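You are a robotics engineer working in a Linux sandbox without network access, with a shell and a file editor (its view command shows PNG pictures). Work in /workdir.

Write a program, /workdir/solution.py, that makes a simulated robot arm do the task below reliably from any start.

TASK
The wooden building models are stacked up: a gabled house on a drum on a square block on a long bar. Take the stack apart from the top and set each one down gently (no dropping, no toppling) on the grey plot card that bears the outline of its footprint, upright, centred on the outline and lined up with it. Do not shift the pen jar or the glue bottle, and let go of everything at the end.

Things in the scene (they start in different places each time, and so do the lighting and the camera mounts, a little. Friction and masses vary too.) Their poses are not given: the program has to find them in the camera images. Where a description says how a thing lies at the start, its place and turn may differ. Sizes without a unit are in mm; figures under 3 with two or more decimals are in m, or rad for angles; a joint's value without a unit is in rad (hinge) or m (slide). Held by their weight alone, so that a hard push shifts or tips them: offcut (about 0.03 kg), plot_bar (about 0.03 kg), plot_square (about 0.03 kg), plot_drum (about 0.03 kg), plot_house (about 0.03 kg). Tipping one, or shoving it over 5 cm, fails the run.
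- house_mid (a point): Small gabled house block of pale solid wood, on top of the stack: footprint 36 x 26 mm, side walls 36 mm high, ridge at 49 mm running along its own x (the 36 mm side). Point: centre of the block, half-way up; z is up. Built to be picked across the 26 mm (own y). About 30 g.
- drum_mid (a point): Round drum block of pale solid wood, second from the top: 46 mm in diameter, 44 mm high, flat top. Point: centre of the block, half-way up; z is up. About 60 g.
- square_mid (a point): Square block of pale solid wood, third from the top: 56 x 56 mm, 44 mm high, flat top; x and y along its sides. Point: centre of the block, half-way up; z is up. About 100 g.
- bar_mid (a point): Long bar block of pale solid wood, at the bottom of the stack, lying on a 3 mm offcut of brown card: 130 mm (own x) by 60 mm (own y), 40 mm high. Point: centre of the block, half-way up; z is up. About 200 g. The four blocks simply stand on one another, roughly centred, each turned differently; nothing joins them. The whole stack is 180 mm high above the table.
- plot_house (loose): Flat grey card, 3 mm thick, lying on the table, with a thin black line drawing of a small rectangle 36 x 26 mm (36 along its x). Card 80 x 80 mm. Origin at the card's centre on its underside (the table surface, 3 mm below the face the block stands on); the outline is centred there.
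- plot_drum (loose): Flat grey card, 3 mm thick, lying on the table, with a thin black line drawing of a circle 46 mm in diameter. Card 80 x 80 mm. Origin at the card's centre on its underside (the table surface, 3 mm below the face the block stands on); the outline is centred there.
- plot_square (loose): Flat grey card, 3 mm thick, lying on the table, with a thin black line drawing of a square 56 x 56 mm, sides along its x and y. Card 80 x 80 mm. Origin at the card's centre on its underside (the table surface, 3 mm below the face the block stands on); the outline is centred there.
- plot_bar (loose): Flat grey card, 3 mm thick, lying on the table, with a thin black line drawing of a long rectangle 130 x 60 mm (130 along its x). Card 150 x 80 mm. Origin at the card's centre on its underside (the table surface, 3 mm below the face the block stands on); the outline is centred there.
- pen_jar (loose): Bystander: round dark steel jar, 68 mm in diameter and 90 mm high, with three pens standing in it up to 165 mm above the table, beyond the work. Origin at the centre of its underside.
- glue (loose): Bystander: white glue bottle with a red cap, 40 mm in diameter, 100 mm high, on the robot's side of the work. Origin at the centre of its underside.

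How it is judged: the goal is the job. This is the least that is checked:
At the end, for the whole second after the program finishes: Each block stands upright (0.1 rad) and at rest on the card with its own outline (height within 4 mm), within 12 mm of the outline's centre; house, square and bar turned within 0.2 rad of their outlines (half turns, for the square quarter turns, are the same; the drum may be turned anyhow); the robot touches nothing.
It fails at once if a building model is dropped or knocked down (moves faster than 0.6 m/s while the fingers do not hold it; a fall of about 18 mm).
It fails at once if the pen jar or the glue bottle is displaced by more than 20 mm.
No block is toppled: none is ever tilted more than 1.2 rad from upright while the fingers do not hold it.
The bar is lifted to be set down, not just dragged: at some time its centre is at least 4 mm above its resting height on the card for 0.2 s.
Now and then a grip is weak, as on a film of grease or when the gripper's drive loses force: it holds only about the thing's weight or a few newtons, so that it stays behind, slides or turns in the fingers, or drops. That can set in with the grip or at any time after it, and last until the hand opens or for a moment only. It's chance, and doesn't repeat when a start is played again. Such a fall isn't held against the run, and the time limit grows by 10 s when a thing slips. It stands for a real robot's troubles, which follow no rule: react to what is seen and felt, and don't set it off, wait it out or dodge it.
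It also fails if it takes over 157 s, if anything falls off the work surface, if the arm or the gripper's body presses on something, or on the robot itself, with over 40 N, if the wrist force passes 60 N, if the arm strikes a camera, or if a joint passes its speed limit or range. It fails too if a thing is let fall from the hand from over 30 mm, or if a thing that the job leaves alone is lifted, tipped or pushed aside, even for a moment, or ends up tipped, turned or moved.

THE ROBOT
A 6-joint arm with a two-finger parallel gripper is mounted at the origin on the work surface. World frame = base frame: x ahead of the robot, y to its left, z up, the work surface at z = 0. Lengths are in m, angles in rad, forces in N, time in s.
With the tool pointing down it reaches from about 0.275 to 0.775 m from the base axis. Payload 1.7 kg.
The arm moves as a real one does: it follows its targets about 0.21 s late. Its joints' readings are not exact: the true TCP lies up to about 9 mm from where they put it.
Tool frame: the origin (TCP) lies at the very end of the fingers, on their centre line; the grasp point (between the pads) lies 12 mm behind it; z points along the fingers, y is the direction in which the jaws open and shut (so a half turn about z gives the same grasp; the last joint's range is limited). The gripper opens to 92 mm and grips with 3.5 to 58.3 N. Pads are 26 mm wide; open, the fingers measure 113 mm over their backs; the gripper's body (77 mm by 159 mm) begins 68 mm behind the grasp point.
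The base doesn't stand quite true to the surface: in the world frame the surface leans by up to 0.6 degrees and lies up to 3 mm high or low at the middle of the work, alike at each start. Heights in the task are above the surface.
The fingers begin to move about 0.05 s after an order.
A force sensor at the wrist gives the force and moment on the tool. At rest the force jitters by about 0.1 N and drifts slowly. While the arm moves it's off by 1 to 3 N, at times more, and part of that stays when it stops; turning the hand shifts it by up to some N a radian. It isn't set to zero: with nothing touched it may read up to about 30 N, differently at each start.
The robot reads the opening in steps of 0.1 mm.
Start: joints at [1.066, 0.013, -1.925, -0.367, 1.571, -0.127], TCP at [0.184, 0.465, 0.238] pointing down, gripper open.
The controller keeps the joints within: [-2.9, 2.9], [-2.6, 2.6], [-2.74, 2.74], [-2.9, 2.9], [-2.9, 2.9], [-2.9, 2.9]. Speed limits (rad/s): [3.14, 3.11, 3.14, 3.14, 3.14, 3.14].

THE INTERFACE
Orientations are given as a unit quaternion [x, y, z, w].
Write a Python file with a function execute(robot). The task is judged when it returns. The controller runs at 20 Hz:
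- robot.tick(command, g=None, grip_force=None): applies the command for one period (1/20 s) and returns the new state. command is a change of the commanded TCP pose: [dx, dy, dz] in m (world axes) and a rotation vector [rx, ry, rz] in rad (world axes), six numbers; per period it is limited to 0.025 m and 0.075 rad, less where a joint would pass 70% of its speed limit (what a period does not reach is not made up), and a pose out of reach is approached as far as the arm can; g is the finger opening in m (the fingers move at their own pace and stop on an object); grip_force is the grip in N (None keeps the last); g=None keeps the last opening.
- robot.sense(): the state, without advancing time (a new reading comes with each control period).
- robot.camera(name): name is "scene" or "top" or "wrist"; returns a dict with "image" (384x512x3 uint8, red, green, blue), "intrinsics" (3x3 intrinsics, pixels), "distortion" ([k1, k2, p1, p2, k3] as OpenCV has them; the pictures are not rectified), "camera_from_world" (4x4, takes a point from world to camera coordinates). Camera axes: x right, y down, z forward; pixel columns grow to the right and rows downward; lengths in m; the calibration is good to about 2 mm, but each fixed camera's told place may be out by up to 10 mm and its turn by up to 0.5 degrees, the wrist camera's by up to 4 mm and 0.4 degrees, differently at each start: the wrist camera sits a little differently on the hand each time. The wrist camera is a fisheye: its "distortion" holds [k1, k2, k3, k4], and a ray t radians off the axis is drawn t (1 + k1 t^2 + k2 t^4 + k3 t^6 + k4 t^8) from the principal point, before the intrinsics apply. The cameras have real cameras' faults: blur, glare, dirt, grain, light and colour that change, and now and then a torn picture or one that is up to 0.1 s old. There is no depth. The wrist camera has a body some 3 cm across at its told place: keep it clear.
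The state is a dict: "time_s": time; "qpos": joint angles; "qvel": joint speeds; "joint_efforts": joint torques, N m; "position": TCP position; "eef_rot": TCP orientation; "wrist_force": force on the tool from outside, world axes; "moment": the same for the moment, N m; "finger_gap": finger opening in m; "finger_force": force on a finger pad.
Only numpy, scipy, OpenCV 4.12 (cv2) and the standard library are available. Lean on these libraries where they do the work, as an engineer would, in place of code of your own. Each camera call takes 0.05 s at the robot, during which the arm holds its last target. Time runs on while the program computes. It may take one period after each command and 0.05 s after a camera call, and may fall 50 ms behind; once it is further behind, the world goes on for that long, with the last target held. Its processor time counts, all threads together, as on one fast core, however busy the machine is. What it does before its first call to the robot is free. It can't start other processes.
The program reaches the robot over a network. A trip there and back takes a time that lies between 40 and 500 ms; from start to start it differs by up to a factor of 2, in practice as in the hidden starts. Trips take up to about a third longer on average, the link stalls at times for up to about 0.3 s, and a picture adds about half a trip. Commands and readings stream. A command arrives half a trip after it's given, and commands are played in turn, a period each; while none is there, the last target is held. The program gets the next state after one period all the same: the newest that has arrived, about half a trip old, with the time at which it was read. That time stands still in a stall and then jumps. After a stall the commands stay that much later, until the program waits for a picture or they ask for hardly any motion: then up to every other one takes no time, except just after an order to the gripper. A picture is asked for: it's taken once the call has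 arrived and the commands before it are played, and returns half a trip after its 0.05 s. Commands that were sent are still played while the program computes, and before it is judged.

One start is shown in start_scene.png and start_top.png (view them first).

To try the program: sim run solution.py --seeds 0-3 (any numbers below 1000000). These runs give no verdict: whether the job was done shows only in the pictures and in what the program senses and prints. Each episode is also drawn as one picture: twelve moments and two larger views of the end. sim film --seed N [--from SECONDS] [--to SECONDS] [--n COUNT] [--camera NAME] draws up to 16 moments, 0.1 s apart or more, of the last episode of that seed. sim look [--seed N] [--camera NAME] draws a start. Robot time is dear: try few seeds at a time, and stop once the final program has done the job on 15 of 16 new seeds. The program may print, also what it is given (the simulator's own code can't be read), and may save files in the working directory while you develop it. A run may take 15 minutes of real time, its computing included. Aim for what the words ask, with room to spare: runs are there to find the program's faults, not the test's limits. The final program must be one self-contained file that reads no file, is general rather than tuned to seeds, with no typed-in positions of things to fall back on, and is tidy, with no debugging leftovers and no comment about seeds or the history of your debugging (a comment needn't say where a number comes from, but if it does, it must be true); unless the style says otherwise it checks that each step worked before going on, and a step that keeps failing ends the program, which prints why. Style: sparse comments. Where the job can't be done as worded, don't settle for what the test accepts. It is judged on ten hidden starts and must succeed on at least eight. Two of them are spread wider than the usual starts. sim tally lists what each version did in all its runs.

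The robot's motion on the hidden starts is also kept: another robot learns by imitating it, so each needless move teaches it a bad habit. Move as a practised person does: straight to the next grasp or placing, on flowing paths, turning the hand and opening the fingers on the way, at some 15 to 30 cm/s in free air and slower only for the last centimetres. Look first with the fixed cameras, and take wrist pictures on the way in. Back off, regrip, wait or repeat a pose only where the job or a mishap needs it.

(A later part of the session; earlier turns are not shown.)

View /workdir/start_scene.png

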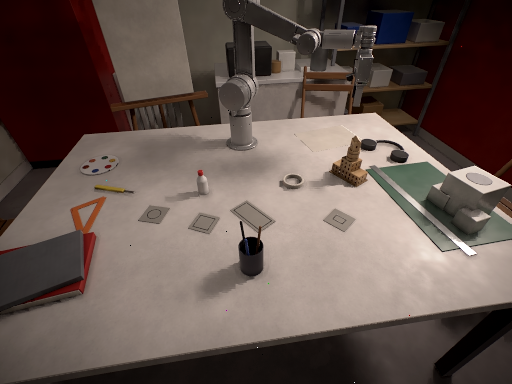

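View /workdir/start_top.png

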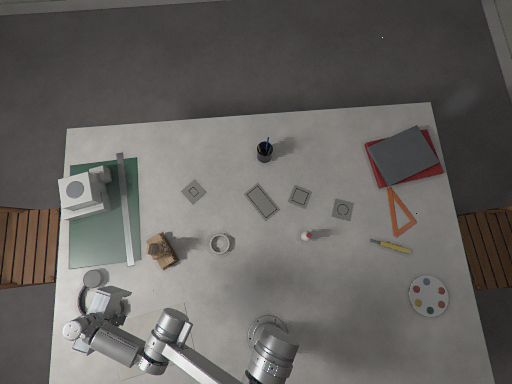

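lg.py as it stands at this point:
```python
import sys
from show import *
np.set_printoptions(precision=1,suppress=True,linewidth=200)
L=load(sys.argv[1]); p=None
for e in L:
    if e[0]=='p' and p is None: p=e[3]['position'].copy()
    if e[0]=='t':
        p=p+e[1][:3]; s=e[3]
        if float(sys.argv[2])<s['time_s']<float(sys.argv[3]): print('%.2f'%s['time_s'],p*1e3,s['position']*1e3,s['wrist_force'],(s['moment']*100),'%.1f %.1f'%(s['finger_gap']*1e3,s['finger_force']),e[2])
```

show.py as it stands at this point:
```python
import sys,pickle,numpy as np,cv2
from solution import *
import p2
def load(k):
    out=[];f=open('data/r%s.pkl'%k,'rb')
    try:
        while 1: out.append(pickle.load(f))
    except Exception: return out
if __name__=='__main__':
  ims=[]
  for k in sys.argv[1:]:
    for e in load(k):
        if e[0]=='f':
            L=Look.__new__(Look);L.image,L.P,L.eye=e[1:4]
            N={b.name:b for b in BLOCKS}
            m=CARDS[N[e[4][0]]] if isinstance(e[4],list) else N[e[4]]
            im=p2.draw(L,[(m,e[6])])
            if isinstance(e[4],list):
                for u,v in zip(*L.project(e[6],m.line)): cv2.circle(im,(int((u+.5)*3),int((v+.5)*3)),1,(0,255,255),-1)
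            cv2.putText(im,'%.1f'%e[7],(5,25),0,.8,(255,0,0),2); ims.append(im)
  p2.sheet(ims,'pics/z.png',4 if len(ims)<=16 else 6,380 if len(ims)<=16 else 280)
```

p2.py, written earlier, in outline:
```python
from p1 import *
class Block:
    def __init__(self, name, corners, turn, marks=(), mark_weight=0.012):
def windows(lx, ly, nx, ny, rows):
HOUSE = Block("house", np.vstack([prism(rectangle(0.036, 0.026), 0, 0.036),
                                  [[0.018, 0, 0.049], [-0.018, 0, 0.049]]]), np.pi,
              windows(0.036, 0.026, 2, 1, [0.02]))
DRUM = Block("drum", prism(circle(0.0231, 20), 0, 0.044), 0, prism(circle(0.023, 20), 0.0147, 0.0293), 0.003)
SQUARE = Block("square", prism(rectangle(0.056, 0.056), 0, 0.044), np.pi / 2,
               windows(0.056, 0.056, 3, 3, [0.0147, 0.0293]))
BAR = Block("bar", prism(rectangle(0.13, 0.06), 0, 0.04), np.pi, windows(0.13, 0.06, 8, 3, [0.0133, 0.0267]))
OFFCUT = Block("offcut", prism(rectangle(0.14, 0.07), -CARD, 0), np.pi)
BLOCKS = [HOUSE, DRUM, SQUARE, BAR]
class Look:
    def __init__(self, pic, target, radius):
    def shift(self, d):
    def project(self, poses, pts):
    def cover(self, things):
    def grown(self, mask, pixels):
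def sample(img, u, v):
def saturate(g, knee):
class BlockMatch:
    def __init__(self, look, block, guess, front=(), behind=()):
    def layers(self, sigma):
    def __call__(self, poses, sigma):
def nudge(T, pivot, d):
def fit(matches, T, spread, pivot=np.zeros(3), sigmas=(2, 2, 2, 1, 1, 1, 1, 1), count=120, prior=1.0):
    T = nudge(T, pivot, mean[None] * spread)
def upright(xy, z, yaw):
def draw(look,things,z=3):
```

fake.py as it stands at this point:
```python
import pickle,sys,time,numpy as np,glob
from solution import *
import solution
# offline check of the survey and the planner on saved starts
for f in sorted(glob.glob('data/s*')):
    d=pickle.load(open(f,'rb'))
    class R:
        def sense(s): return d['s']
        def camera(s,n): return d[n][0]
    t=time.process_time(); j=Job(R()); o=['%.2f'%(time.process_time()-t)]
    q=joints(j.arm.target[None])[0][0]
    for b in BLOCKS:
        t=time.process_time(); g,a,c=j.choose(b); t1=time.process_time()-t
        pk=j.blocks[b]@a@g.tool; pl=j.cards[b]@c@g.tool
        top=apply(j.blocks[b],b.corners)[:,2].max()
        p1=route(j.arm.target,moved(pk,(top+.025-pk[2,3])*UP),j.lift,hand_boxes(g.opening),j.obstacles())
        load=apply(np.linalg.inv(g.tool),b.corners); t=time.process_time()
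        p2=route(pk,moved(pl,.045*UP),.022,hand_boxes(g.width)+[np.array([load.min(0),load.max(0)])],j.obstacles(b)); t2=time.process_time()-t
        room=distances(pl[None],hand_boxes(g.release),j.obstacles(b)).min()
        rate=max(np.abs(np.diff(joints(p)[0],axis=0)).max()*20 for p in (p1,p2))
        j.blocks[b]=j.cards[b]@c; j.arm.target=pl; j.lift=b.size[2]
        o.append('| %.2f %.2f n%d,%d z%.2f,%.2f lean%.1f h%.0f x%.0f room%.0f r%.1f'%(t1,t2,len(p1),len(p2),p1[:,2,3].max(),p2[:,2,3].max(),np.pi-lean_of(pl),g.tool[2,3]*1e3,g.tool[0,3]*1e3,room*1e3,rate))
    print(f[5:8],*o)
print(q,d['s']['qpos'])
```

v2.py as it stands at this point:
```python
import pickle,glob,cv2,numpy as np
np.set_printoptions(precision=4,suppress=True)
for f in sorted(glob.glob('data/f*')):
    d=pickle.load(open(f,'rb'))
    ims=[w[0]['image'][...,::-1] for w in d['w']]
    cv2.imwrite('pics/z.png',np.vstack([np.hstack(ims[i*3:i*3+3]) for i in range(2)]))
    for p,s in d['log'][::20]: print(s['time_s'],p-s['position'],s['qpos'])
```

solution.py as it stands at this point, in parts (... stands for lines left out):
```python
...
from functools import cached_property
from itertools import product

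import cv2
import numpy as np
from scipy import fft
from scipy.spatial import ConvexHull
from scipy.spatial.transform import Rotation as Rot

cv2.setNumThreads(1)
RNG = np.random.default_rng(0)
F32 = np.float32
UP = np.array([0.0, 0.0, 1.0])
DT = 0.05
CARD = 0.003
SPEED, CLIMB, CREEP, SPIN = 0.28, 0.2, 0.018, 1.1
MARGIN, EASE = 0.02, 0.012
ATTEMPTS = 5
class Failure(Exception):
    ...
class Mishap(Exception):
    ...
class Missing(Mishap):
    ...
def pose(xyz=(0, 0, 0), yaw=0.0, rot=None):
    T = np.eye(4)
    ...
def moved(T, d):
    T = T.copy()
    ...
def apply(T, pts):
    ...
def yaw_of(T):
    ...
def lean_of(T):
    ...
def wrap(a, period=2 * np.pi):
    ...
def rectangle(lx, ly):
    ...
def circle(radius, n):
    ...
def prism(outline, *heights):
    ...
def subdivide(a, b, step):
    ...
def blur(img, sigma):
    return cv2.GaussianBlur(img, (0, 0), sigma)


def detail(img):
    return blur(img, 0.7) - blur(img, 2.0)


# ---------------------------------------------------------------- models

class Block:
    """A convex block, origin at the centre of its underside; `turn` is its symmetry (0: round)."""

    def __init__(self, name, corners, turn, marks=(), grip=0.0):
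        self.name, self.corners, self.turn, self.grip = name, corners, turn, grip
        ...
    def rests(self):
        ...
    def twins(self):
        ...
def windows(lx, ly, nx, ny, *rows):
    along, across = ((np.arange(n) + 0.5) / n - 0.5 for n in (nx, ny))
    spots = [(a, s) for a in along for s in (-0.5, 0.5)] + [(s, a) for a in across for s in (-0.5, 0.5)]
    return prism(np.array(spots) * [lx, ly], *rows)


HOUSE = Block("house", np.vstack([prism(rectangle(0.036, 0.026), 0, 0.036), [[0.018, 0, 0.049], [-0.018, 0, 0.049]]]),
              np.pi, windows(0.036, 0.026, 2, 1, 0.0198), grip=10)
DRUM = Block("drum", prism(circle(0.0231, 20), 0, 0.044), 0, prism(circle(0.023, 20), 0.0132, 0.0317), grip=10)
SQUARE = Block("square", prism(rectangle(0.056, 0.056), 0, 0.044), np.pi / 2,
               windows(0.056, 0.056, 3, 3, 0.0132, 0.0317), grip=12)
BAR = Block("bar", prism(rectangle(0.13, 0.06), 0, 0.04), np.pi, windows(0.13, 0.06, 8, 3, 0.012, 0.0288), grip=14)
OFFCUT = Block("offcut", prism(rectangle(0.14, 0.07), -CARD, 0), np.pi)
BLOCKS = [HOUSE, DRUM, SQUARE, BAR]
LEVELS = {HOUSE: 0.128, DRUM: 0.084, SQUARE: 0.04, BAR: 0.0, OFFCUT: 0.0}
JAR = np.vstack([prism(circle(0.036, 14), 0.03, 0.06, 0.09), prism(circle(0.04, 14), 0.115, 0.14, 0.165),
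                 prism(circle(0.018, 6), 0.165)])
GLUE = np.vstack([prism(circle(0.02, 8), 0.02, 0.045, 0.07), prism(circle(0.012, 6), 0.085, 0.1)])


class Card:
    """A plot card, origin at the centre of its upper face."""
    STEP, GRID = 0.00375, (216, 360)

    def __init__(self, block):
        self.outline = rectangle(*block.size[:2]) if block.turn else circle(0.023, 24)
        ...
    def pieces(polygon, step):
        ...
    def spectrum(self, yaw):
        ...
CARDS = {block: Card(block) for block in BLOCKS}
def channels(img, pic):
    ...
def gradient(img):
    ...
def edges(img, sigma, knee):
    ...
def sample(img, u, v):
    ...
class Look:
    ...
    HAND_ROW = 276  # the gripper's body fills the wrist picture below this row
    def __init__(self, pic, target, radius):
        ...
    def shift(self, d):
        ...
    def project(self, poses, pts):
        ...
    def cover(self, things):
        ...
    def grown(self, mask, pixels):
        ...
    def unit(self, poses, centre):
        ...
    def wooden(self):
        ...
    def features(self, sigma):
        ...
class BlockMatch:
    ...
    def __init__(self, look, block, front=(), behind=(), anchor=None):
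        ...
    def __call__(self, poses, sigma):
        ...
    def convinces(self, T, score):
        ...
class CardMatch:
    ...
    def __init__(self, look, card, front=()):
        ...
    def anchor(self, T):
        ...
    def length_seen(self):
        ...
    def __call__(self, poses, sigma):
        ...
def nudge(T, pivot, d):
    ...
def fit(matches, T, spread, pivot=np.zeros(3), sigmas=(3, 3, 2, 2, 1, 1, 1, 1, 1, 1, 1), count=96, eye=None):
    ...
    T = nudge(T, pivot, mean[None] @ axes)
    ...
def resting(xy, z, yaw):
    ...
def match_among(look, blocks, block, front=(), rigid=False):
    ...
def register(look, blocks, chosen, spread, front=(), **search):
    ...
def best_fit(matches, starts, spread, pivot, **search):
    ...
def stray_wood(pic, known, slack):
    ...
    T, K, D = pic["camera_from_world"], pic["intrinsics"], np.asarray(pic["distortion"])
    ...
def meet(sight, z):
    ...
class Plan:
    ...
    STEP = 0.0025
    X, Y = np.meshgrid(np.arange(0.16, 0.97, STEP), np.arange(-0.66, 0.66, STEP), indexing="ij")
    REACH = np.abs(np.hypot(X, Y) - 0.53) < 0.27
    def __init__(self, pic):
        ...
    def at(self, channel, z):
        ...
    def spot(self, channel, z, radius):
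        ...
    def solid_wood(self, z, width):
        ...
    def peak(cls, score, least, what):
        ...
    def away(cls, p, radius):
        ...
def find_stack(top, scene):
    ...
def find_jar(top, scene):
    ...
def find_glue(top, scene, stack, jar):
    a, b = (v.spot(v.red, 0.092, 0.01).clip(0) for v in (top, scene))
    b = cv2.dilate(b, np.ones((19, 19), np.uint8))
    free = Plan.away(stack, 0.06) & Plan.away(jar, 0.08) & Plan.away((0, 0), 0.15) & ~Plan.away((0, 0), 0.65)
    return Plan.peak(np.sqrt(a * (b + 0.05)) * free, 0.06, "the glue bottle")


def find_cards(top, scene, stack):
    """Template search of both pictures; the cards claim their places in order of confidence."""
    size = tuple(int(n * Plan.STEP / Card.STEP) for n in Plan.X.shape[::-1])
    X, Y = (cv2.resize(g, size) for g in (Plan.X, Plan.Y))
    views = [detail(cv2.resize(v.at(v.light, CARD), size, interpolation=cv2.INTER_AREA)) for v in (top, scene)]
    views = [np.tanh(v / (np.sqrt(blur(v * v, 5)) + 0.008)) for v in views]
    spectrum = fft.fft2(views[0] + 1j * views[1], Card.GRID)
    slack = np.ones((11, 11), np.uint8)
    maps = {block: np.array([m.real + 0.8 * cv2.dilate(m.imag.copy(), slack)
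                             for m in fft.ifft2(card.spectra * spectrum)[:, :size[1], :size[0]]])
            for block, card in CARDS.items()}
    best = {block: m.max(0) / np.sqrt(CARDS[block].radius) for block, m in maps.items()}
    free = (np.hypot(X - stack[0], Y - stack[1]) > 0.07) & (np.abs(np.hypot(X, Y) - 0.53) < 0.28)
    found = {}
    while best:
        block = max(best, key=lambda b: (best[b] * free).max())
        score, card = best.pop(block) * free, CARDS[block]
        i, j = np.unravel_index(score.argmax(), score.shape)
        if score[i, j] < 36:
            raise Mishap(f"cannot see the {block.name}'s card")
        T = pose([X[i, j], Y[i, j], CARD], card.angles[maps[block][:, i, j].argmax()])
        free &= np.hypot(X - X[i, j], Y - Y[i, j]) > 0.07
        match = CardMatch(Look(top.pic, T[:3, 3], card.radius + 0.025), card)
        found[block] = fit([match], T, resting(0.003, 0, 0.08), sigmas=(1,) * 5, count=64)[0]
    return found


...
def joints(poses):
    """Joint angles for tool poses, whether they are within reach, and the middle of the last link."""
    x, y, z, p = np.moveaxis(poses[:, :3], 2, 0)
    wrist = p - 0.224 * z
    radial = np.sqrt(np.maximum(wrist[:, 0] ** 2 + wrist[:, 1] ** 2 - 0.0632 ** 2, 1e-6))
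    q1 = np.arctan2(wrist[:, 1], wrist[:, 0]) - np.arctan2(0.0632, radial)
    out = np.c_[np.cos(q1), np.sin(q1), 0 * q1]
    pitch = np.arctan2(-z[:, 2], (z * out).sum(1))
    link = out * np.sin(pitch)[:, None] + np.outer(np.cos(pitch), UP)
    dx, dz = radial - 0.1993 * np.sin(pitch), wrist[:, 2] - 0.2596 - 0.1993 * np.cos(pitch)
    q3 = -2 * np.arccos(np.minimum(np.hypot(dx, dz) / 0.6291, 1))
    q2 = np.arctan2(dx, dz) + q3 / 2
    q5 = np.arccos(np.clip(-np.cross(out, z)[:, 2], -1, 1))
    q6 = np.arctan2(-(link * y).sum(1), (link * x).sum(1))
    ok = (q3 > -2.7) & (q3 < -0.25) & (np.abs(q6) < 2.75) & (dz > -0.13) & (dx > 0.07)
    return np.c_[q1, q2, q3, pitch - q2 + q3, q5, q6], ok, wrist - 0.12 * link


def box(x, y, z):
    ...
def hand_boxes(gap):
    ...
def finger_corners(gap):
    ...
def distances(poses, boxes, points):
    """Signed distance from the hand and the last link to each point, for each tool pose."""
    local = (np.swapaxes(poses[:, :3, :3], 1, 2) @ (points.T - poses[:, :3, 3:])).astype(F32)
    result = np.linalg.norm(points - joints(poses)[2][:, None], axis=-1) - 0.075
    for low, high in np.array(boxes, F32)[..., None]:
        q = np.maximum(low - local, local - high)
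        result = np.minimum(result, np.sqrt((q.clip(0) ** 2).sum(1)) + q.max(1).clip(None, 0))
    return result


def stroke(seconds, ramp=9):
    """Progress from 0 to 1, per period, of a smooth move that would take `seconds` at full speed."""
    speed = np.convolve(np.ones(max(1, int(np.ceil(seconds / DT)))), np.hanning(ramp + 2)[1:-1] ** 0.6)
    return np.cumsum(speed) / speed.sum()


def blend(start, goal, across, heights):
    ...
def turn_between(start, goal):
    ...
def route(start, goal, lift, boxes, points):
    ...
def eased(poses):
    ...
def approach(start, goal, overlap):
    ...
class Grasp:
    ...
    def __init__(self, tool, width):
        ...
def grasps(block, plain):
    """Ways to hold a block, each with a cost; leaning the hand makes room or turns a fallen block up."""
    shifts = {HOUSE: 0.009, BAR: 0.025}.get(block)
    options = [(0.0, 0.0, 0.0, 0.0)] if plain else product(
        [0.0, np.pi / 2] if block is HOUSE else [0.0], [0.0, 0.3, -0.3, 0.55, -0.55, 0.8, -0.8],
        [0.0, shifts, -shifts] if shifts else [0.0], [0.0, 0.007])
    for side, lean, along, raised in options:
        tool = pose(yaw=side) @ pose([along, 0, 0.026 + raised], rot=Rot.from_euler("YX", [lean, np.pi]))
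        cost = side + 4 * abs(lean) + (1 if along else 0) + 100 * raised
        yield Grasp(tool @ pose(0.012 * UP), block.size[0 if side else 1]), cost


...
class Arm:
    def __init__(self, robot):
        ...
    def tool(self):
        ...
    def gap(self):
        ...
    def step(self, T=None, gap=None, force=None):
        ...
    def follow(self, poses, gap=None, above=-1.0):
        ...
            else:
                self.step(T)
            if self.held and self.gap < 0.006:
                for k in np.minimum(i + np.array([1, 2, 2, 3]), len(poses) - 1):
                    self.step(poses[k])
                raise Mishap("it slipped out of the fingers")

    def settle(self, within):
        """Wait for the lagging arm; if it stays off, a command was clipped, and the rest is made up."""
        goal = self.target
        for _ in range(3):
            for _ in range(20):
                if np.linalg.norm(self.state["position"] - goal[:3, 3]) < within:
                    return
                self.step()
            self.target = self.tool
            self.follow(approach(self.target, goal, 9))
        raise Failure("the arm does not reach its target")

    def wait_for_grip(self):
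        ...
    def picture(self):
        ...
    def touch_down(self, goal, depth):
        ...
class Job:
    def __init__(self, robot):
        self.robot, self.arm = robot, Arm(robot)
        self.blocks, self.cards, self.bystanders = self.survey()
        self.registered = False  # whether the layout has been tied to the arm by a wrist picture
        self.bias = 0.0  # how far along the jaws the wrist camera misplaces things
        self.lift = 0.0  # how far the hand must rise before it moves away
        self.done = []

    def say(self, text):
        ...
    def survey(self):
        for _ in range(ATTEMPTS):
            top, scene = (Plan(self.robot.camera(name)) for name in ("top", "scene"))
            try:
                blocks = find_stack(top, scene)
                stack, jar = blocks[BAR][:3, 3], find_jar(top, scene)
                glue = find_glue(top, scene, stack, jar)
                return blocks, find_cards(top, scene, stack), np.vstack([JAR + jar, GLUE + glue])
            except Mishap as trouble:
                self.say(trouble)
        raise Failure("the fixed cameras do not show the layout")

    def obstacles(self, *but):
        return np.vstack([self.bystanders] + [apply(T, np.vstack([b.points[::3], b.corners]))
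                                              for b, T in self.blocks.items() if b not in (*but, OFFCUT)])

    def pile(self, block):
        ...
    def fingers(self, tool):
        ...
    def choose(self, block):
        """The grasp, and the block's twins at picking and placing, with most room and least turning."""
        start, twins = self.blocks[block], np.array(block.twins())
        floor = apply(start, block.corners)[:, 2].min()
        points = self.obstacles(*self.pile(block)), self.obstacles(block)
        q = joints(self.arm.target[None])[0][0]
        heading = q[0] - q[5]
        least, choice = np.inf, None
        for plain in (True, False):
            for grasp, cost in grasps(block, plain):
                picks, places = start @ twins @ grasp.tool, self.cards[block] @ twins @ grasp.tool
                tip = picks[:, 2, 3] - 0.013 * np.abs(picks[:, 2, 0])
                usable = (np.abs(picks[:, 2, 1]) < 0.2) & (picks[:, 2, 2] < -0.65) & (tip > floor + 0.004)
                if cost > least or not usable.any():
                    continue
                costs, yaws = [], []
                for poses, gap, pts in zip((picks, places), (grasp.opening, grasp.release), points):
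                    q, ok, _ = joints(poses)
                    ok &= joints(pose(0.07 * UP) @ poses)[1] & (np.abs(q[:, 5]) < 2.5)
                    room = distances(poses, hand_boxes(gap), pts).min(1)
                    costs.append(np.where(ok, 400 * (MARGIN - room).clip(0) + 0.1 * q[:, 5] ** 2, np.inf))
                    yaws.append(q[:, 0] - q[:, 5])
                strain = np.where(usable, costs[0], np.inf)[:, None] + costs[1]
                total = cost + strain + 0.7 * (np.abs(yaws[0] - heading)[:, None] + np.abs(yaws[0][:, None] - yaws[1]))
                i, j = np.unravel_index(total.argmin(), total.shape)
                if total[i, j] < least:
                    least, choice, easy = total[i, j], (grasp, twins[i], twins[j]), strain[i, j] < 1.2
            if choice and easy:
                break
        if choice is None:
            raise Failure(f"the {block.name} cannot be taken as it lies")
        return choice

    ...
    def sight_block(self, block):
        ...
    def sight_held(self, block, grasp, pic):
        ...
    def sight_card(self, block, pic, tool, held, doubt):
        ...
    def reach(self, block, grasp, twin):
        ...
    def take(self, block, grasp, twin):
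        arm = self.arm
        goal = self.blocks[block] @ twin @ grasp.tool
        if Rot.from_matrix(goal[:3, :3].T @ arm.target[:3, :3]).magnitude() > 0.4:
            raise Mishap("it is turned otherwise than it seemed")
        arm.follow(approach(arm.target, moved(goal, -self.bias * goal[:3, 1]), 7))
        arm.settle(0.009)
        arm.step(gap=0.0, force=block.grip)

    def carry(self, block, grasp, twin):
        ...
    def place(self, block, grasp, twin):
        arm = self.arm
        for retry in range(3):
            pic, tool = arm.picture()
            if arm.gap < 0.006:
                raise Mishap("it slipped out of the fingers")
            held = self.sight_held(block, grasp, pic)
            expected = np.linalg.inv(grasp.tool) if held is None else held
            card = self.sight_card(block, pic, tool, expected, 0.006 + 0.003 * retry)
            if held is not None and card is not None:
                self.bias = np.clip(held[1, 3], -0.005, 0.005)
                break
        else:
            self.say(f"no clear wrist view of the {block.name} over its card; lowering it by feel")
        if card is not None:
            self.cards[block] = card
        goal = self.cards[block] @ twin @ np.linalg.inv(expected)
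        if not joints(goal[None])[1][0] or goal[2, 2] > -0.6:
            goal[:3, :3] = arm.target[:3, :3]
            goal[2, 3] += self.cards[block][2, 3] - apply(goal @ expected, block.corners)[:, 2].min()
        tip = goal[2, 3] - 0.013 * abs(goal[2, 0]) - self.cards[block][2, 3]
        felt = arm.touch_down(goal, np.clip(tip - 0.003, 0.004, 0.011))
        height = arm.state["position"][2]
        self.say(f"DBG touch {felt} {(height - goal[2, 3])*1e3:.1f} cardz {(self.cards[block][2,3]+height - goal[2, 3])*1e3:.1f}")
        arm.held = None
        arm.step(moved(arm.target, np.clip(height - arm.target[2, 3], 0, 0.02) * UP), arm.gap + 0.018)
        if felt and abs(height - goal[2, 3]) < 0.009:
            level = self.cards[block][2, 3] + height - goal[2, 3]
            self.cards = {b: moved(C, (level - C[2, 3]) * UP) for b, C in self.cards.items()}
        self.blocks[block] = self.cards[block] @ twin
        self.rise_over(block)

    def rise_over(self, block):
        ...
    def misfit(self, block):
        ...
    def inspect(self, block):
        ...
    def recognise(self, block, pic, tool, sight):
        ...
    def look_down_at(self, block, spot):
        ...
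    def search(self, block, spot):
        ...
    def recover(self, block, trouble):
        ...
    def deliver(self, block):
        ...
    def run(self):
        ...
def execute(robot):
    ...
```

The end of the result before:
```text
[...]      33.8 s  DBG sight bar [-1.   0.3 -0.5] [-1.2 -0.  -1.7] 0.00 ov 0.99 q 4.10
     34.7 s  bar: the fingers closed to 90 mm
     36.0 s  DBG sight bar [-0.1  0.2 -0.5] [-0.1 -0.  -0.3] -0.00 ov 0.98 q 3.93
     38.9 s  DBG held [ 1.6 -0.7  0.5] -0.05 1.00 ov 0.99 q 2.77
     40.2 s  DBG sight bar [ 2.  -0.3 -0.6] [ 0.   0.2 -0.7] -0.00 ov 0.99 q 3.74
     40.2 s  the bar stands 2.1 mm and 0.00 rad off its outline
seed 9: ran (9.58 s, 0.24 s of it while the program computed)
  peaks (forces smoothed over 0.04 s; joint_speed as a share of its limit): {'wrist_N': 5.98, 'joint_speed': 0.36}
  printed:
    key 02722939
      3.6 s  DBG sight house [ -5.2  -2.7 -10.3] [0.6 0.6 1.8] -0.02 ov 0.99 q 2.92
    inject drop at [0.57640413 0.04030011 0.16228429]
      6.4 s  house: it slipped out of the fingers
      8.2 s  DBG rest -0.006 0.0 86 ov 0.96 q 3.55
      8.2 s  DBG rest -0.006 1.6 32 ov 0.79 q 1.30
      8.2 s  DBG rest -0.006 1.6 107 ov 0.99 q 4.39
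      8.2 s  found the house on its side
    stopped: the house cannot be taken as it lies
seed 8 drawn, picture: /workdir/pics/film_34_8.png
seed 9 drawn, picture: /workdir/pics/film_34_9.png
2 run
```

```bash
cd /workdir; python3 lg.py 00120664 30.2 31.6; python3 lg.py 00120664 33.8 35.4; python3 - <<'E'
from show import *
np.set_printoptions(precision=3,suppress=True)
for e in load('02722939'):
    if e[0]=='f': print(e[4],e[6][:3].ravel())
E
sim film --seed 9 --from 5 --to 9.5 --n 8 --camera wrist
```

```text
30.22 [382.3 236.7  65.5] [346.2 292.7  63.3] [-0.4  0.9  4.9] [ 3.1  8.7 -1.7] 63.6 0.0 None
30.26 [390.3 225.4  65.5] [352.2 284.5  64.6] [-1.2  0.3  4.2] [ 3.5  6.5 -2.2] 65.0 0.0 None
30.32 [398.2 214.1  65.5] [360.7 272.4  65.5] [-1.7  0.6  5.3] [ 2.4  8.5 -0.4] 65.7 0.0 0.0
30.36 [406.2 202.8  65.5] [367.  263.4  65.8] [-1.5  0.4  5. ] [ 2.4  8.6 -0.6] 66.0 0.0 None
30.42 [414.2 191.5  65.5] [375.5 250.4  65.6] [-1.   0.8  5.6] [ 2.4  5.1 -0.7] 60.2 0.0 None
30.46 [422.1 180.2  65.5] [381.3 240.9  65.3] [-1.   1.4  4.9] [ 3.4  7.5 -1.7] 51.4 0.0 None
30.52 [430.1 168.9  65.5] [390.1 227.8  65.7] [-1.3  1.3  3.5] [ 2.   7.5 -0.7] 37.2 0.0 None
30.56 [438.1 157.6  65.5] [396.9 218.6  66.5] [0.1 0.3 3.4] [ 5.8  6.6 -1.9] 26.3 0.0 None
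30.62 [446.  146.3  65.5] [406.7 205.8  67.5] [-0.5  1.   4.8] [ 2.4  4.8 -1.4] 11.0 0.0 None
30.67 [454.  135.   65.5] [415.  194.6  67.9] [0.3 0.5 4.6] [ 4.7  6.9 -1.8] 3.8 0.0 None
30.72 [462.  123.7  65.5] [423.  183.4  67.9] [0.8 1.3 4. ] [ 3.4  3.5 -1.7] 1.3 0.0 None
30.77 [469.6 112.9  65.5] [431.  172.2  67.9] [0.4 0.8 3.3] [ 3.3  4.4 -2.5] 0.5 0.0 None
30.82 [469.6 112.9  65.5] [438.9 161.   67.8] [-0.7  1.6  2.8] [ 4.   5.7 -2. ] 0.5 0.0 None
30.86 [476.5 103.   65.5] [445.6 151.6  67.8] [-0.8  1.6  4. ] [ 1.5  6.5 -2.6] 0.5 0.0 None
30.91 [476.5 103.   65.5] [453.  141.2  67.9] [0.  0.8 4.4] [-1.1  2.7 -0. ] 0.5 0.0 0.09
30.96 [476.5 103.   65.5] [459.4 132.3  67.9] [-0.4  1.3  4.9] [ 2.5  3.6 -0.9] 0.5 0.0 None
31.02 [476.5 103.   65.5] [465.5 123.3  67.9] [-0.5  0.3  3.8] [ 0.5  1.7 -1.5] 6.3 0.0 None
31.07 [476.5 103.   65.5] [469.4 117.4  67.8] [0.3 0.6 4.8] [-0.7  2.9 -1.4] 17.0 0.0 None
31.11 [476.5 103.   65.5] [471.6 113.8  67.5] [-0.2  0.5  5.1] [ 0.8  3.3 -1.2] 27.3 0.0 None
31.17 [476.5 103.   65.5] [473.5 110.1  67.1] [0.2 1.1 4.1] [ 2.6  4.3 -1. ] 42.5 0.0 None
31.22 [476.1 103.4  66.1] [474.4 108.1  66.8] [-0.4  1.   4.4] [ 3.   3.5 -0.6] 55.7 0.0 None
31.27 [474.9 104.5  67.9] [475.  106.7  66.5] [-0.4  0.9  4.4] [ 4.1  6.  -0.9] 69.0 0.0 None
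31.31 [472.4 106.9  71.4] [475.3 105.9  66.4] [-0.2  0.6  4.3] [ 5.3  5.2 -1.6] 79.8 0.0 None
31.37 [468.4 110.6  76.8] [475.3 105.3  66.3] [0.  0.9 4.6] [ 3.9  2.8 -1.3] 87.0 0.0 None
31.41 [462.8 115.8  83.9] [474.8 105.2  65.9] [-0.3  0.7  3.8] [ 4.7  6.3 -1.9] 88.7 0.0 None
31.47 [455.7 122.4  91.6] [474.  105.1  66.8] [0.4 0.5 3.6] [ 2.6  2.8 -1.4] 89.7 0.0 None
31.51 [447.4 130.2  98.7] [472.8 105.7  69. ] [1.1 0.8 3.2] [-0.   0.5 -2. ] 89.8 0.0 None
31.57 [438.2 138.8 104.1] [469.5 108.5  74. ] [2.1 0.3 4.2] [ 2.   2.4 -2.6] 89.9 0.0 None
33.88 [362.6 260.7  59. ] [362.2 260.4  62.8] [0.1 0.9 4.4] [2.4 5.2 0.1] 90.0 0.0 None
33.92 [362.3 260.6  57.9] [362.3 260.4  61.7] [-0.2  1.   4.2] [ 4.3  6.5 -0.7] 90.0 0.0 None
33.98 [361.7 260.6  55.6] [362.3 260.5  60.8] [-0.2  0.7  4.8] [ 4.5  5.9 -1.3] 90.0 0.0 None
34.02 [361.2 260.6  52. ] [362.5 260.7  60.4] [-0.3  0.7  4.6] [ 3.   7.6 -0.8] 90.0 0.0 None
34.08 [360.8 260.6  47.1] [362.9 261.   60.1] [-0.4  0.9  4.6] [ 3.6  7.1 -1.8] 90.0 0.0 None
34.12 [360.6 260.6  41.1] [363.3 261.4  59.5] [-0.1  0.5  4.7] [ 2.2  6.7 -0.3] 90.0 0.0 None
34.17 [360.6 260.6  34.3] [363.8 261.8  58.5] [-0.4  0.8  5.2] [ 4.4  6.5 -1.7] 90.0 0.0 None
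34.22 [360.6 260.6  27.5] [364.1 262.2  56.2] [-0.4  1.1  4.8] [ 3.6  6.7 -0.2] 90.0 0.0 None
34.27 [360.6 260.6  21.5] [363.9 262.2  52.4] [-0.4  0.9  4.8] [ 2.9  6.7 -0.5] 90.0 0.0 None
34.33 [360.6 260.6  16.6] [363.4 262.1  46.5] [-0.1  0.6  4.5] [ 0.9  4.4 -1.9] 90.0 0.0 None
34.37 [360.6 260.6  13. ] [363.  262.   41.7] [-0.5  0.5  4. ] [ 1.4  7.8 -1.1] 90.0 0.0 None
34.42 [360.6 260.6  10.7] [362.7 261.9  35.6] [0.1 1.  4.5] [ 4.2  6.1 -1.4] 90.0 0.0 None
34.48 [360.6 260.6   9.6] [362.2 261.6  28.7] [0.3 1.2 4.6] [ 2.9  6.5 -2.2] 90.0 0.0 None
34.51 [360.6 260.6   9.2] [361.8 261.4  24.9] [-0.  1.  5.] [ 3.9  8.  -0.5] 90.0 0.0 None
34.57 [360.6 260.6   9.2] [361.1 261.1  19.3] [-0.3  0.7  4.1] [ 3.8  6.  -2.1] 90.0 0.0 None
34.62 [360.6 260.6   9.2] [361.8 261.7  16.6] [-16.3   5.3  44.2] [-120.6  311.9  -80.9] 89.9 20.5 None
34.67 [360.6 260.6   9.2] [363.2 263.   16.6] [-15.3   6.5  44.2] [-95.  300.4 -75.5] 89.9 19.8 0.0
34.72 [360.6 260.6   9.2] [363.7 263.9  16.4] [-15.5   7.7  45.2] [-68.5 295.9 -73.2] 89.9 20.2 None
34.77 [360.6 260.6   9.2] [364.5 263.8  16. ] [-0.8  2.4 28.4] [-80.1   8.4  -2.5] 84.1 11.6 0.092
34.83 [360.6 260.6   9.2] [364.3 263.6  14.9] [ 2.3  2.9 13.7] [  2.8 -49.5  12.4] 73.5 4.3 None
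34.87 [360.6 260.6   9.2] [363.4 263.2  13.5] [-0.4  1.6  6.1] [ 8.5  4.5 -0.7] 77.8 0.8 None
34.92 [360.6 260.6   9.2] [362.4 262.7  11.8] [-0.2  1.3  5.3] [ 6.1  4.4 -0.7] 87.2 0.6 None
34.97 [360.6 260.6   9.2] [361.8 262.4  11.1] [-0.1  1.2  5.4] [7.8 1.5 0.1] 90.0 0.4 None
35.02 [360.6 260.6   9.2] [361.4 262.2  10.6] [-0.2  1.2  5.1] [ 8.1  3.7 -0.4] 91.2 0.4 None
35.08 [360.6 260.6   9.8] [361.1 262.1  10.4] [-0.1  1.3  5.3] [ 7.7  5.  -0.8] 91.7 0.4 None
35.12 [360.6 260.6  11.9] [361.  262.1  10.3] [-0.1  1.3  5.2] [8.2 4.1 0.6] 91.8 0.4 None
35.17 [360.6 260.6  15.8] [360.8 262.   10.2] [-0.2  1.5  5.2] [ 8.   2.3 -1.5] 91.9 0.4 None
35.22 [360.6 260.6  21.9] [360.3 261.8   9.8] [0.  1.4 5.5] [ 9.5  2.4 -1.2] 91.9 0.3 None
35.27 [360.6 260.6  29.8] [359.3 261.2   9.2] [-0.5  1.2  4.5] [8.7 5.7 0.3] 91.9 0.2 None
35.32 [360.6 260.6  39.2] [358.6 260.8   9.6] [-0.5  1.1  4.1] [6.  6.6 0.1] 91.9 0.1 None
35.38 [360.6 260.6  48.5] [358.1 260.4  12.7] [-0.9  0.8  4.1] [ 4.3  6.1 -0.4] 91.9 0.0 None
house [-0.179 -0.984  0.     0.587  0.984 -0.179  0.     0.002  0.     0.
  1.     0.122]
house [-0.848 -0.53   0.     0.584  0.53  -0.848  0.     0.006  0.     0.
  1.     0.121]
house [-0.982  0.186  0.     0.582 -0.186 -0.982  0.     0.005  0.     0.
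  1.     0.121]
house [-0.516  0.857  0.     0.59  -0.857 -0.516  0.     0.005  0.     0.
  1.     0.119]
house [ 0.427 -0.904  0.     0.544  0.904  0.427  0.     0.054  0.     0.
  1.    -0.007]
house [ 0.908  0.    -0.419  0.555 -0.419  0.    -0.908  0.068  0.     1.
  0.     0.01 ]
house [-0.     0.906 -0.423  0.552 -0.    -0.423 -0.906  0.07  -1.     0.
  0.     0.01 ]
picture: /workdir/pics/part_0_9.png
```

```bash
cd /workdir; python3 - <<'E'
s=open('solution.py').read()
s=s.replace('''prism(circle(0.012, 6), 0.085, 0.1)])
''','''prism(circle(0.012, 6), 0.085, 0.1)])
TAPE = prism(circle(0.044, 18), 0.008, 0.022)
''')
s=s.replace('''def find_cards(''','''def find_tape(top, scene):
    """Points on the roll of tape that lies among the work, or none if no such ring shows."""
    r = np.hypot(*np.mgrid[-22:23, -22:23]) * Plan.STEP
    ring = detail(np.exp(-((r - 0.037) / 0.005) ** 2).astype(F32))
    a, b = (cv2.filter2D(relief(v.at(v.light, 0.018)), -1, ring / np.linalg.norm(ring)) for v in (top, scene))
    score = (a + 0.5 * cv2.dilate(b, np.ones((17, 17), np.uint8))) * Plan.REACH
    return TAPE + Plan.peak(score, 0, "the tape") if score.max() > 12 else TAPE[:0]


def find_cards(''')
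s=s.replace('''    views = [detail(cv2.resize(v.at(v.light, CARD), size, interpolation=cv2.INTER_AREA)) for v in (top, scene)]
    views = [np.tanh(v / (np.sqrt(blur(v * v, 5)) + 0.008)) for v in views]
''','''    views = [relief(cv2.resize(v.at(v.light, CARD), size, interpolation=cv2.INTER_AREA)) for v in (top, scene)]
''')
s=s.replace('''# ---------------------------------------------------------------- models''','''def relief(img):
    """Fine detail, evened out in contrast."""
    img = detail(img)
    return np.tanh(img / (np.sqrt(blur(img * img, 5)) + 0.008))


# ---------------------------------------------------------------- models''')
s=s.replace("np.vstack([JAR + jar, GLUE + glue])","bystanders").replace('''                glue = find_glue(top, scene, stack, jar)
''','''                bystanders = np.vstack([JAR + jar, GLUE + find_glue(top, scene, stack, jar), find_tape(top, scene)])
''')
s=s.replace("and the middle of the last link.","and two points inside the last link.").replace("(dz > -0.13)","(dz > -0.16)").replace("ok, wrist - 0.12 * link","ok, (wrist - 0.07 * link, wrist - 0.17 * link)")
s=s.replace("result = np.linalg.norm(points - joints(poses)[2][:, None], axis=-1) - 0.075","result = np.minimum(*(cdist(centres, points) for centres in joints(poses)[2])) - 0.068")
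s=s.replace("from scipy.spatial.transform","from scipy.spatial.distance import cdist\nfrom scipy.spatial.transform")
s=s.replace('''def stroke(''','''def lowest(poses, boxes):
    """The height of the lowest corner of the boxes, for each tool pose."""
    return np.min([(poses[:, 2, None, :3] * b).min(1).sum(1) for b in boxes], 0) + poses[:, 2, 3]


def stroke(''')
s=s.replace("0.55, -0.55, 0.8, -0.8],","0.55, -0.55, 0.8, -0.8, 1.1, -1.1],")
s=s.replace('''                tip = picks[:, 2, 3] - 0.013 * np.abs(picks[:, 2, 0])
                usable = (np.abs(picks[:, 2, 1]) < 0.2) & (picks[:, 2, 2] < -0.65) & (tip > floor + 0.004)
''','''                usable = (np.abs(picks[:, 2, 1]) < 0.2) & (picks[:, 2, 2] < -0.65)
''').replace('''        floor = apply(start, block.corners)[:, 2].min()
''','''        floors = apply(start, block.corners)[:, 2].min(), self.cards[block][2, 3]
''').replace("for poses, gap, pts in zip((picks, places), (grasp.opening, grasp.release), points):","for poses, gap, pts, floor in zip((picks, places), (grasp.opening, grasp.release), points, floors):")
s=s.replace('''                    room = distances(poses, hand_boxes(gap), pts).min(1)
                    costs.append(np.where(ok, 400 * (MARGIN - room).clip(0) + 0.1 * q[:, 5] ** 2, np.inf))
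''','''                    boxes = hand_boxes(gap)
                    tips = lowest(poses, boxes[:1]) - floor
                    room = np.minimum(distances(poses, boxes, pts).min(1), lowest(poses, boxes[1:]) - floor)
                    ok &= (tips > 0.004) & (room > 0)
                    cramped = (MARGIN - room).clip(0) + (0.01 - tips).clip(0)
                    costs.append(np.where(ok, 400 * cramped + 0.1 * q[:, 5] ** 2, np.inf))
''').replace("        least, choice = np.inf, None\n","        least, choice, easy = np.inf, None, False\n").replace("if choice and easy:","if easy:")
s=s.replace("goal[2, 2] > -0.6:","lowest(goal[None], hand_boxes(arm.gap))[0] < self.cards[block][2, 3] + 0.002:")
s=s.replace("tip = goal[2, 3] - 0.013 * abs(goal[2, 0]) - self.cards[block][2, 3]","tip = lowest(goal[None], hand_boxes(arm.gap))[0] - self.cards[block][2, 3]")
s=s.replace('''    def settle(self, within):''','''    def descend(self, goal):
        """Bring the open hand down around a block, and draw back at once if it meets anything."""
        start, rest = self.target, self.state["wrist_force"]
        for T in [*approach(start, goal, 7), *[goal] * 8]:
            if T is goal and np.linalg.norm(self.state["position"] - goal[:3, 3]) < 0.009:
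                return
            self.step(T)
            if np.linalg.norm(self.state["wrist_force"] - rest) > 8:
                self.step(moved(T, 0.024 * UP))
                self.follow(approach(self.target, start, 9))
                raise Mishap("the fingers met something")
        self.settle(0.009)

    def settle(self, within):''')
s=s.replace('''        arm.follow(approach(arm.target, moved(goal, -self.bias * goal[:3, 1]), 7))
        arm.settle(0.009)
''','''        arm.descend(moved(goal, -self.bias * goal[:3, 1]))
''')
open('solution.py','w').write(s)
E
cat > t13.py <<'E'
from solution import *
import pickle,glob
ims=[]
for f in sorted(glob.glob('data/s*')):
    d=pickle.load(open(f,'rb')); top,scene=Plan(d['top'][0]),Plan(d['scene'][0])
    r = np.hypot(*np.mgrid[-22:23, -22:23]) * Plan.STEP
    o=[]
    for R in (.035,.037,.039):
        ring = detail(np.exp(-((r - R) / 0.005) ** 2).astype(F32))
        a, b = (cv2.filter2D(relief(v.at(v.light, 0.018)), -1, ring / np.linalg.norm(ring)) for v in (top, scene))
        score = (a + 0.5 * cv2.dilate(b, np.ones((17, 17), np.uint8))) * Plan.REACH
        p=Plan.peak(score,0,''); o+=[p[:2].round(3),score.max().round(1),(score*Plan.away(p,.06)).max().round(1)]
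    print(*o)
    L=Look(scene.pic,p,.07);im=cv2.resize(L.image,None,fx=4,fy=4)
    for u,v in zip(*L.project(pose(p),TAPE)): cv2.circle(im,(int(u*4+2),int(v*4+2)),2,(0,0,255),-1)
    ims.append(im)
import p2;p2.sheet(ims,'pics/z.png',6,250)
E
python3 t13.py; python3 fake.py | cut -c1-260
```

View /workdir/pics/z.png

```text
[0.38  0.207] 12.6 11.7 [0.38  0.207] 19.2 11.6 [0.38  0.207] 18.2 10.1
[0.413 0.17 ] 13.9 9.6 [0.41 0.17] 20.2 11.8 [0.41 0.17] 18.2 14.5
[0.363 0.157] 13.2 10.9 [0.363 0.157] 20.0 11.1 [0.363 0.157] 19.3 10.1
[0.393 0.207] 16.4 10.2 [0.393 0.207] 24.3 11.7 [0.393 0.207] 22.5 10.7
[0.418 0.197] 14.8 9.3 [0.418 0.197] 22.2 11.8 [0.418 0.197] 21.3 15.0
[0.373 0.17 ] 13.5 8.4 [0.373 0.17 ] 20.4 12.7 [0.375 0.17 ] 18.6 17.1
[0.31  0.135] 11.0 8.1 [0.31  0.135] 17.8 9.8 [0.31  0.135] 17.0 10.8
[0.393 0.142] 14.4 9.9 [0.393 0.142] 21.6 13.1 [0.393 0.142] 20.2 14.5
[0.358 0.17 ] 11.2 8.4 [0.358 0.17 ] 18.1 11.8 [0.358 0.17 ] 17.8 16.5
[0.36  0.205] 15.0 9.6 [0.36  0.205] 23.2 10.4 [0.36  0.205] 22.4 12.4
[0.408 0.192] 14.9 12.7 [0.408 0.192] 22.5 14.7 [0.408 0.192] 21.2 15.0
[0.38 0.13] 14.3 7.5 [0.38 0.13] 21.8 9.0 [0.38 0.13] 20.0 10.8
[0.418 0.197] 17.8 8.8 [0.418 0.197] 25.0 13.7 [0.418 0.197] 21.9 15.8
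[0.415 0.187] 12.5 9.6 [0.415 0.187] 19.0 9.9 [0.415 0.187] 18.3 8.9
[0.378 0.217] 14.0 9.5 [0.378 0.217] 20.9 9.9 [0.378 0.217] 19.6 9.6
[0.355 0.202] 12.7 8.8 [0.355 0.202] 19.4 9.8 [0.355 0.202] 18.4 9.8
[0.408 0.18 ] 15.0 7.7 [0.408 0.18 ] 23.1 13.2 [0.408 0.18 ] 21.6 16.8
[0.393 0.157] 13.0 9.4 [0.393 0.157] 19.4 12.6 [0.393 0.157] 17.5 15.0
s00 0.35 | 0.00 0.00 n49,30 z0.24,0.17 lean0.0 h14 x0 room74 r0.8 | 0.00 0.00 n31,44 z0.16,0.13 lean0.0 h14 x0 room84 r0.6 | 0.00 0.00 n45,25 z0.11,0.08 lean0.0 h14 x0 room34 r1.0 | 0.00 0.00 n34,40 z0.07,0.06 lean0.0 h14 x0 room80 r1.1
s01 0.28 | 0.00 0.00 n52,40 z0.24,0.17 lean0.0 h14 x0 room93 r0.8 | 0.00 0.00 n41,27 z0.16,0.13 lean0.0 h14 x0 room56 r0.9 | 0.00 0.00 n27,48 z0.11,0.08 lean0.0 h14 x0 room128 r0.8 | 0.09 0.00 n50,30 z0.07,0.07 lean0.5 h23 x-19 room31 r1.2
s02 0.29 | 0.00 0.00 n73,45 z0.24,0.17 lean0.0 h14 x0 room107 r1.0 | 0.00 0.01 n46,70 z0.16,0.15 lean0.0 h14 x0 room149 r0.9 | 0.00 0.00 n71,26 z0.13,0.08 lean0.0 h14 x0 room84 r0.8 | 0.00 0.04 n28,58 z0.07,0.15 lean0.0 h14 x0 room84 r0.8
s03 0.29 | 0.00 0.00 n66,50 z0.24,0.17 lean0.0 h14 x0 room110 r1.0 | 0.00 0.00 n37,33 z0.16,0.13 lean0.0 h14 x0 room51 r0.5 | 0.00 0.00 n35,61 z0.11,0.08 lean0.0 h14 x0 room163 r1.2 | 0.00 0.00 n63,34 z0.07,0.06 lean0.0 h14 x0 room94 r1.1
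s04 0.28 | 0.00 0.00 n67,56 z0.24,0.17 lean0.0 h14 x0 room56 r0.8 | 0.00 0.00 n57,38 z0.16,0.13 lean0.0 h14 x0 room49 r0.9 | 0.00 0.00 n39,23 z0.11,0.08 lean0.0 h14 x0 room55 r0.7 | 0.00 0.01 n25,52 z0.07,0.08 lean0.0 h14 x0 room80 r0.7
s05 0.28 | 0.00 0.00 n52,63 z0.24,0.17 lean0.0 h14 x0 room56 r0.9 | 0.00 0.00 n64,34 z0.16,0.13 lean0.0 h14 x0 room43 r0.8 | 0.00 0.01 n35,50 z0.11,0.09 lean0.0 h14 x0 room105 r0.8 | 0.00 0.04 n50,71 z0.07,0.15 lean0.0 h14 x0 room58 r0.9
s06 0.29 | 0.00 0.00 n35,32 z0.24,0.17 lean0.0 h14 x0 room68 r0.8 | 0.00 0.00 n33,42 z0.16,0.13 lean0.0 h14 x0 room110 r0.9 | 0.00 0.00 n44,31 z0.11,0.08 lean0.0 h14 x0 room117 r1.1 | 0.00 0.02 n33,59 z0.07,0.11 lean0.0 h14 x0 room100 r1.0
s07 0.28 | 0.00 0.01 n48,50 z0.24,0.17 lean0.0 h14 x0 room40 r0.8 | 0.00 0.00 n37,44 z0.16,0.13 lean0.0 h14 x0 room215 r0.9 | 0.00 0.00 n45,30 z0.11,0.08 lean0.0 h14 x0 room134 r0.6 | 0.00 0.00 n43,31 z0.07,0.06 lean0.0 h14 x0 room75 r1.3
s08 0.28 | 0.00 0.01 n23,71 z0.24,0.17 lean0.0 h14 x0 room126 r0.9 | 0.00 0.00 n71,57 z0.16,0.13 lean0.0 h14 x0 room76 r0.9 | 0.00 0.00 n58,30 z0.11,0.08 lean0.0 h14 x0 room114 r1.2 | 0.00 0.00 n32,35 z0.07,0.06 lean0.0 h14 x0 room90 r1.2
s09 0.28 | 0.00 0.00 n53,45 z0.24,0.17 lean0.0 h14 x0 room170 r1.1 | 0.00 0.01 n46,25 z0.16,0.13 lean0.0 h14 x0 room42 r0.7 | 0.00 0.00 n25,23 z0.11,0.08 lean0.0 h14 x0 room45 r1.4 | 0.00 0.01 n25,35 z0.07,0.08 lean0.0 h14 x0 room63 r1.0
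s10 0.28 | 0.00 0.00 n66,34 z0.24,0.17 lean0.0 h14 x0 room73 r0.9 | 0.00 0.00 n33,63 z0.16,0.13 lean0.0 h14 x0 room178 r0.9 | 0.00 0.00 n64,27 z0.11,0.08 lean0.0 h14 x0 room68 r0.9 | 0.00 0.00 n41,44 z0.07,0.06 lean0.0 h14 x0 room141 r1.2
s11 0.31 | 0.00 0.00 n74,38 z0.24,0.17 lean0.0 h14 x0 room85 r1.0 | 0.00 0.00 n39,62 z0.16,0.13 lean0.0 h14 x0 room152 r0.6 | 0.00 0.03 n63,62 z0.11,0.15 lean0.0 h14 x0 room34 r1.1 | 0.00 0.00 n63,26 z0.13,0.06 lean0.0 h14 x0 room96 r1.0
s12 0.28 | 0.00 0.00 n51,41 z0.24,0.17 lean0.0 h14 x0 room123 r1.1 | 0.00 0.00 n42,37 z0.16,0.13 lean0.0 h14 x0 room97 r0.7 | 0.00 0.00 n38,29 z0.11,0.08 lean0.0 h14 x0 room50 r1.0 | 0.00 0.00 n31,21 z0.07,0.06 lean0.0 h14 x0 room20 r1.1
s13 0.28 | 0.00 0.00 n46,43 z0.24,0.17 lean0.0 h14 x0 room38 r1.2 | 0.00 0.00 n45,57 z0.16,0.13 lean0.0 h14 x0 room105 r1.0 | 0.00 0.00 n58,45 z0.11,0.08 lean0.0 h14 x0 room148 r1.0 | 0.00 0.02 n47,56 z0.07,0.11 lean0.0 h14 x0 room74 r1.0
s14 0.28 | 0.00 0.00 n60,26 z0.24,0.17 lean0.0 h14 x0 room83 r0.7 | 0.00 0.00 n27,39 z0.16,0.13 lean0.0 h14 x0 room87 r0.8 | 0.00 0.00 n40,25 z0.11,0.08 lean0.0 h14 x0 room22 r0.9 | 0.00 0.01 n36,52 z0.07,0.08 lean0.0 h14 x0 room84 r1.2
s15 0.28 | 0.00 0.00 n45,56 z0.24,0.17 lean0.0 h14 x0 room166 r0.9 | 0.00 0.00 n57,27 z0.16,0.13 lean0.0 h14 x0 room102 r0.7 | 0.00 0.00 n28,32 z0.11,0.08 lean0.0 h14 x0 room48 r0.6 | 0.00 0.01 n34,39 z0.07,0.08 lean0.0 h14 x0 room110 r1.6
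s16 0.29 | 0.05 0.01 n46,47 z0.24,0.17 lean0.3 h15 x-4 room29 r0.6 | 0.00 0.00 n40,36 z0.16,0.13 lean0.0 h14 x0 room62 r0.8 | 0.00 0.00 n37,30 z0.11,0.08 lean0.0 h14 x0 room64 r0.9 | 0.00 0.01 n42,36 z0.07,0.08 lean0.0 h14 x0 room41 r1.4
s17 0.28 | 0.00 0.00 n55,34 z0.24,0.17 lean0.0 h14 x0 room54 r1.1 | 0.00 0.00 n37,27 z0.16,0.13 lean0.0 h14 x0 room75 r0.8 | 0.00 0.00 n28,30 z0.11,0.08 lean0.0 h14 x0 room73 r1.2 | 0.00 0.01 n31,50 z0.07,0.08 lean0.0 h14 x0 room142 r1.2
[ 1.06628155  0.00874026 -1.92584731 -0.362483    1.57080209 -0.12671483] [ 1.06620091  0.01329554 -1.92600807 -0.36719904  1.57080198 -0.12679547]
```

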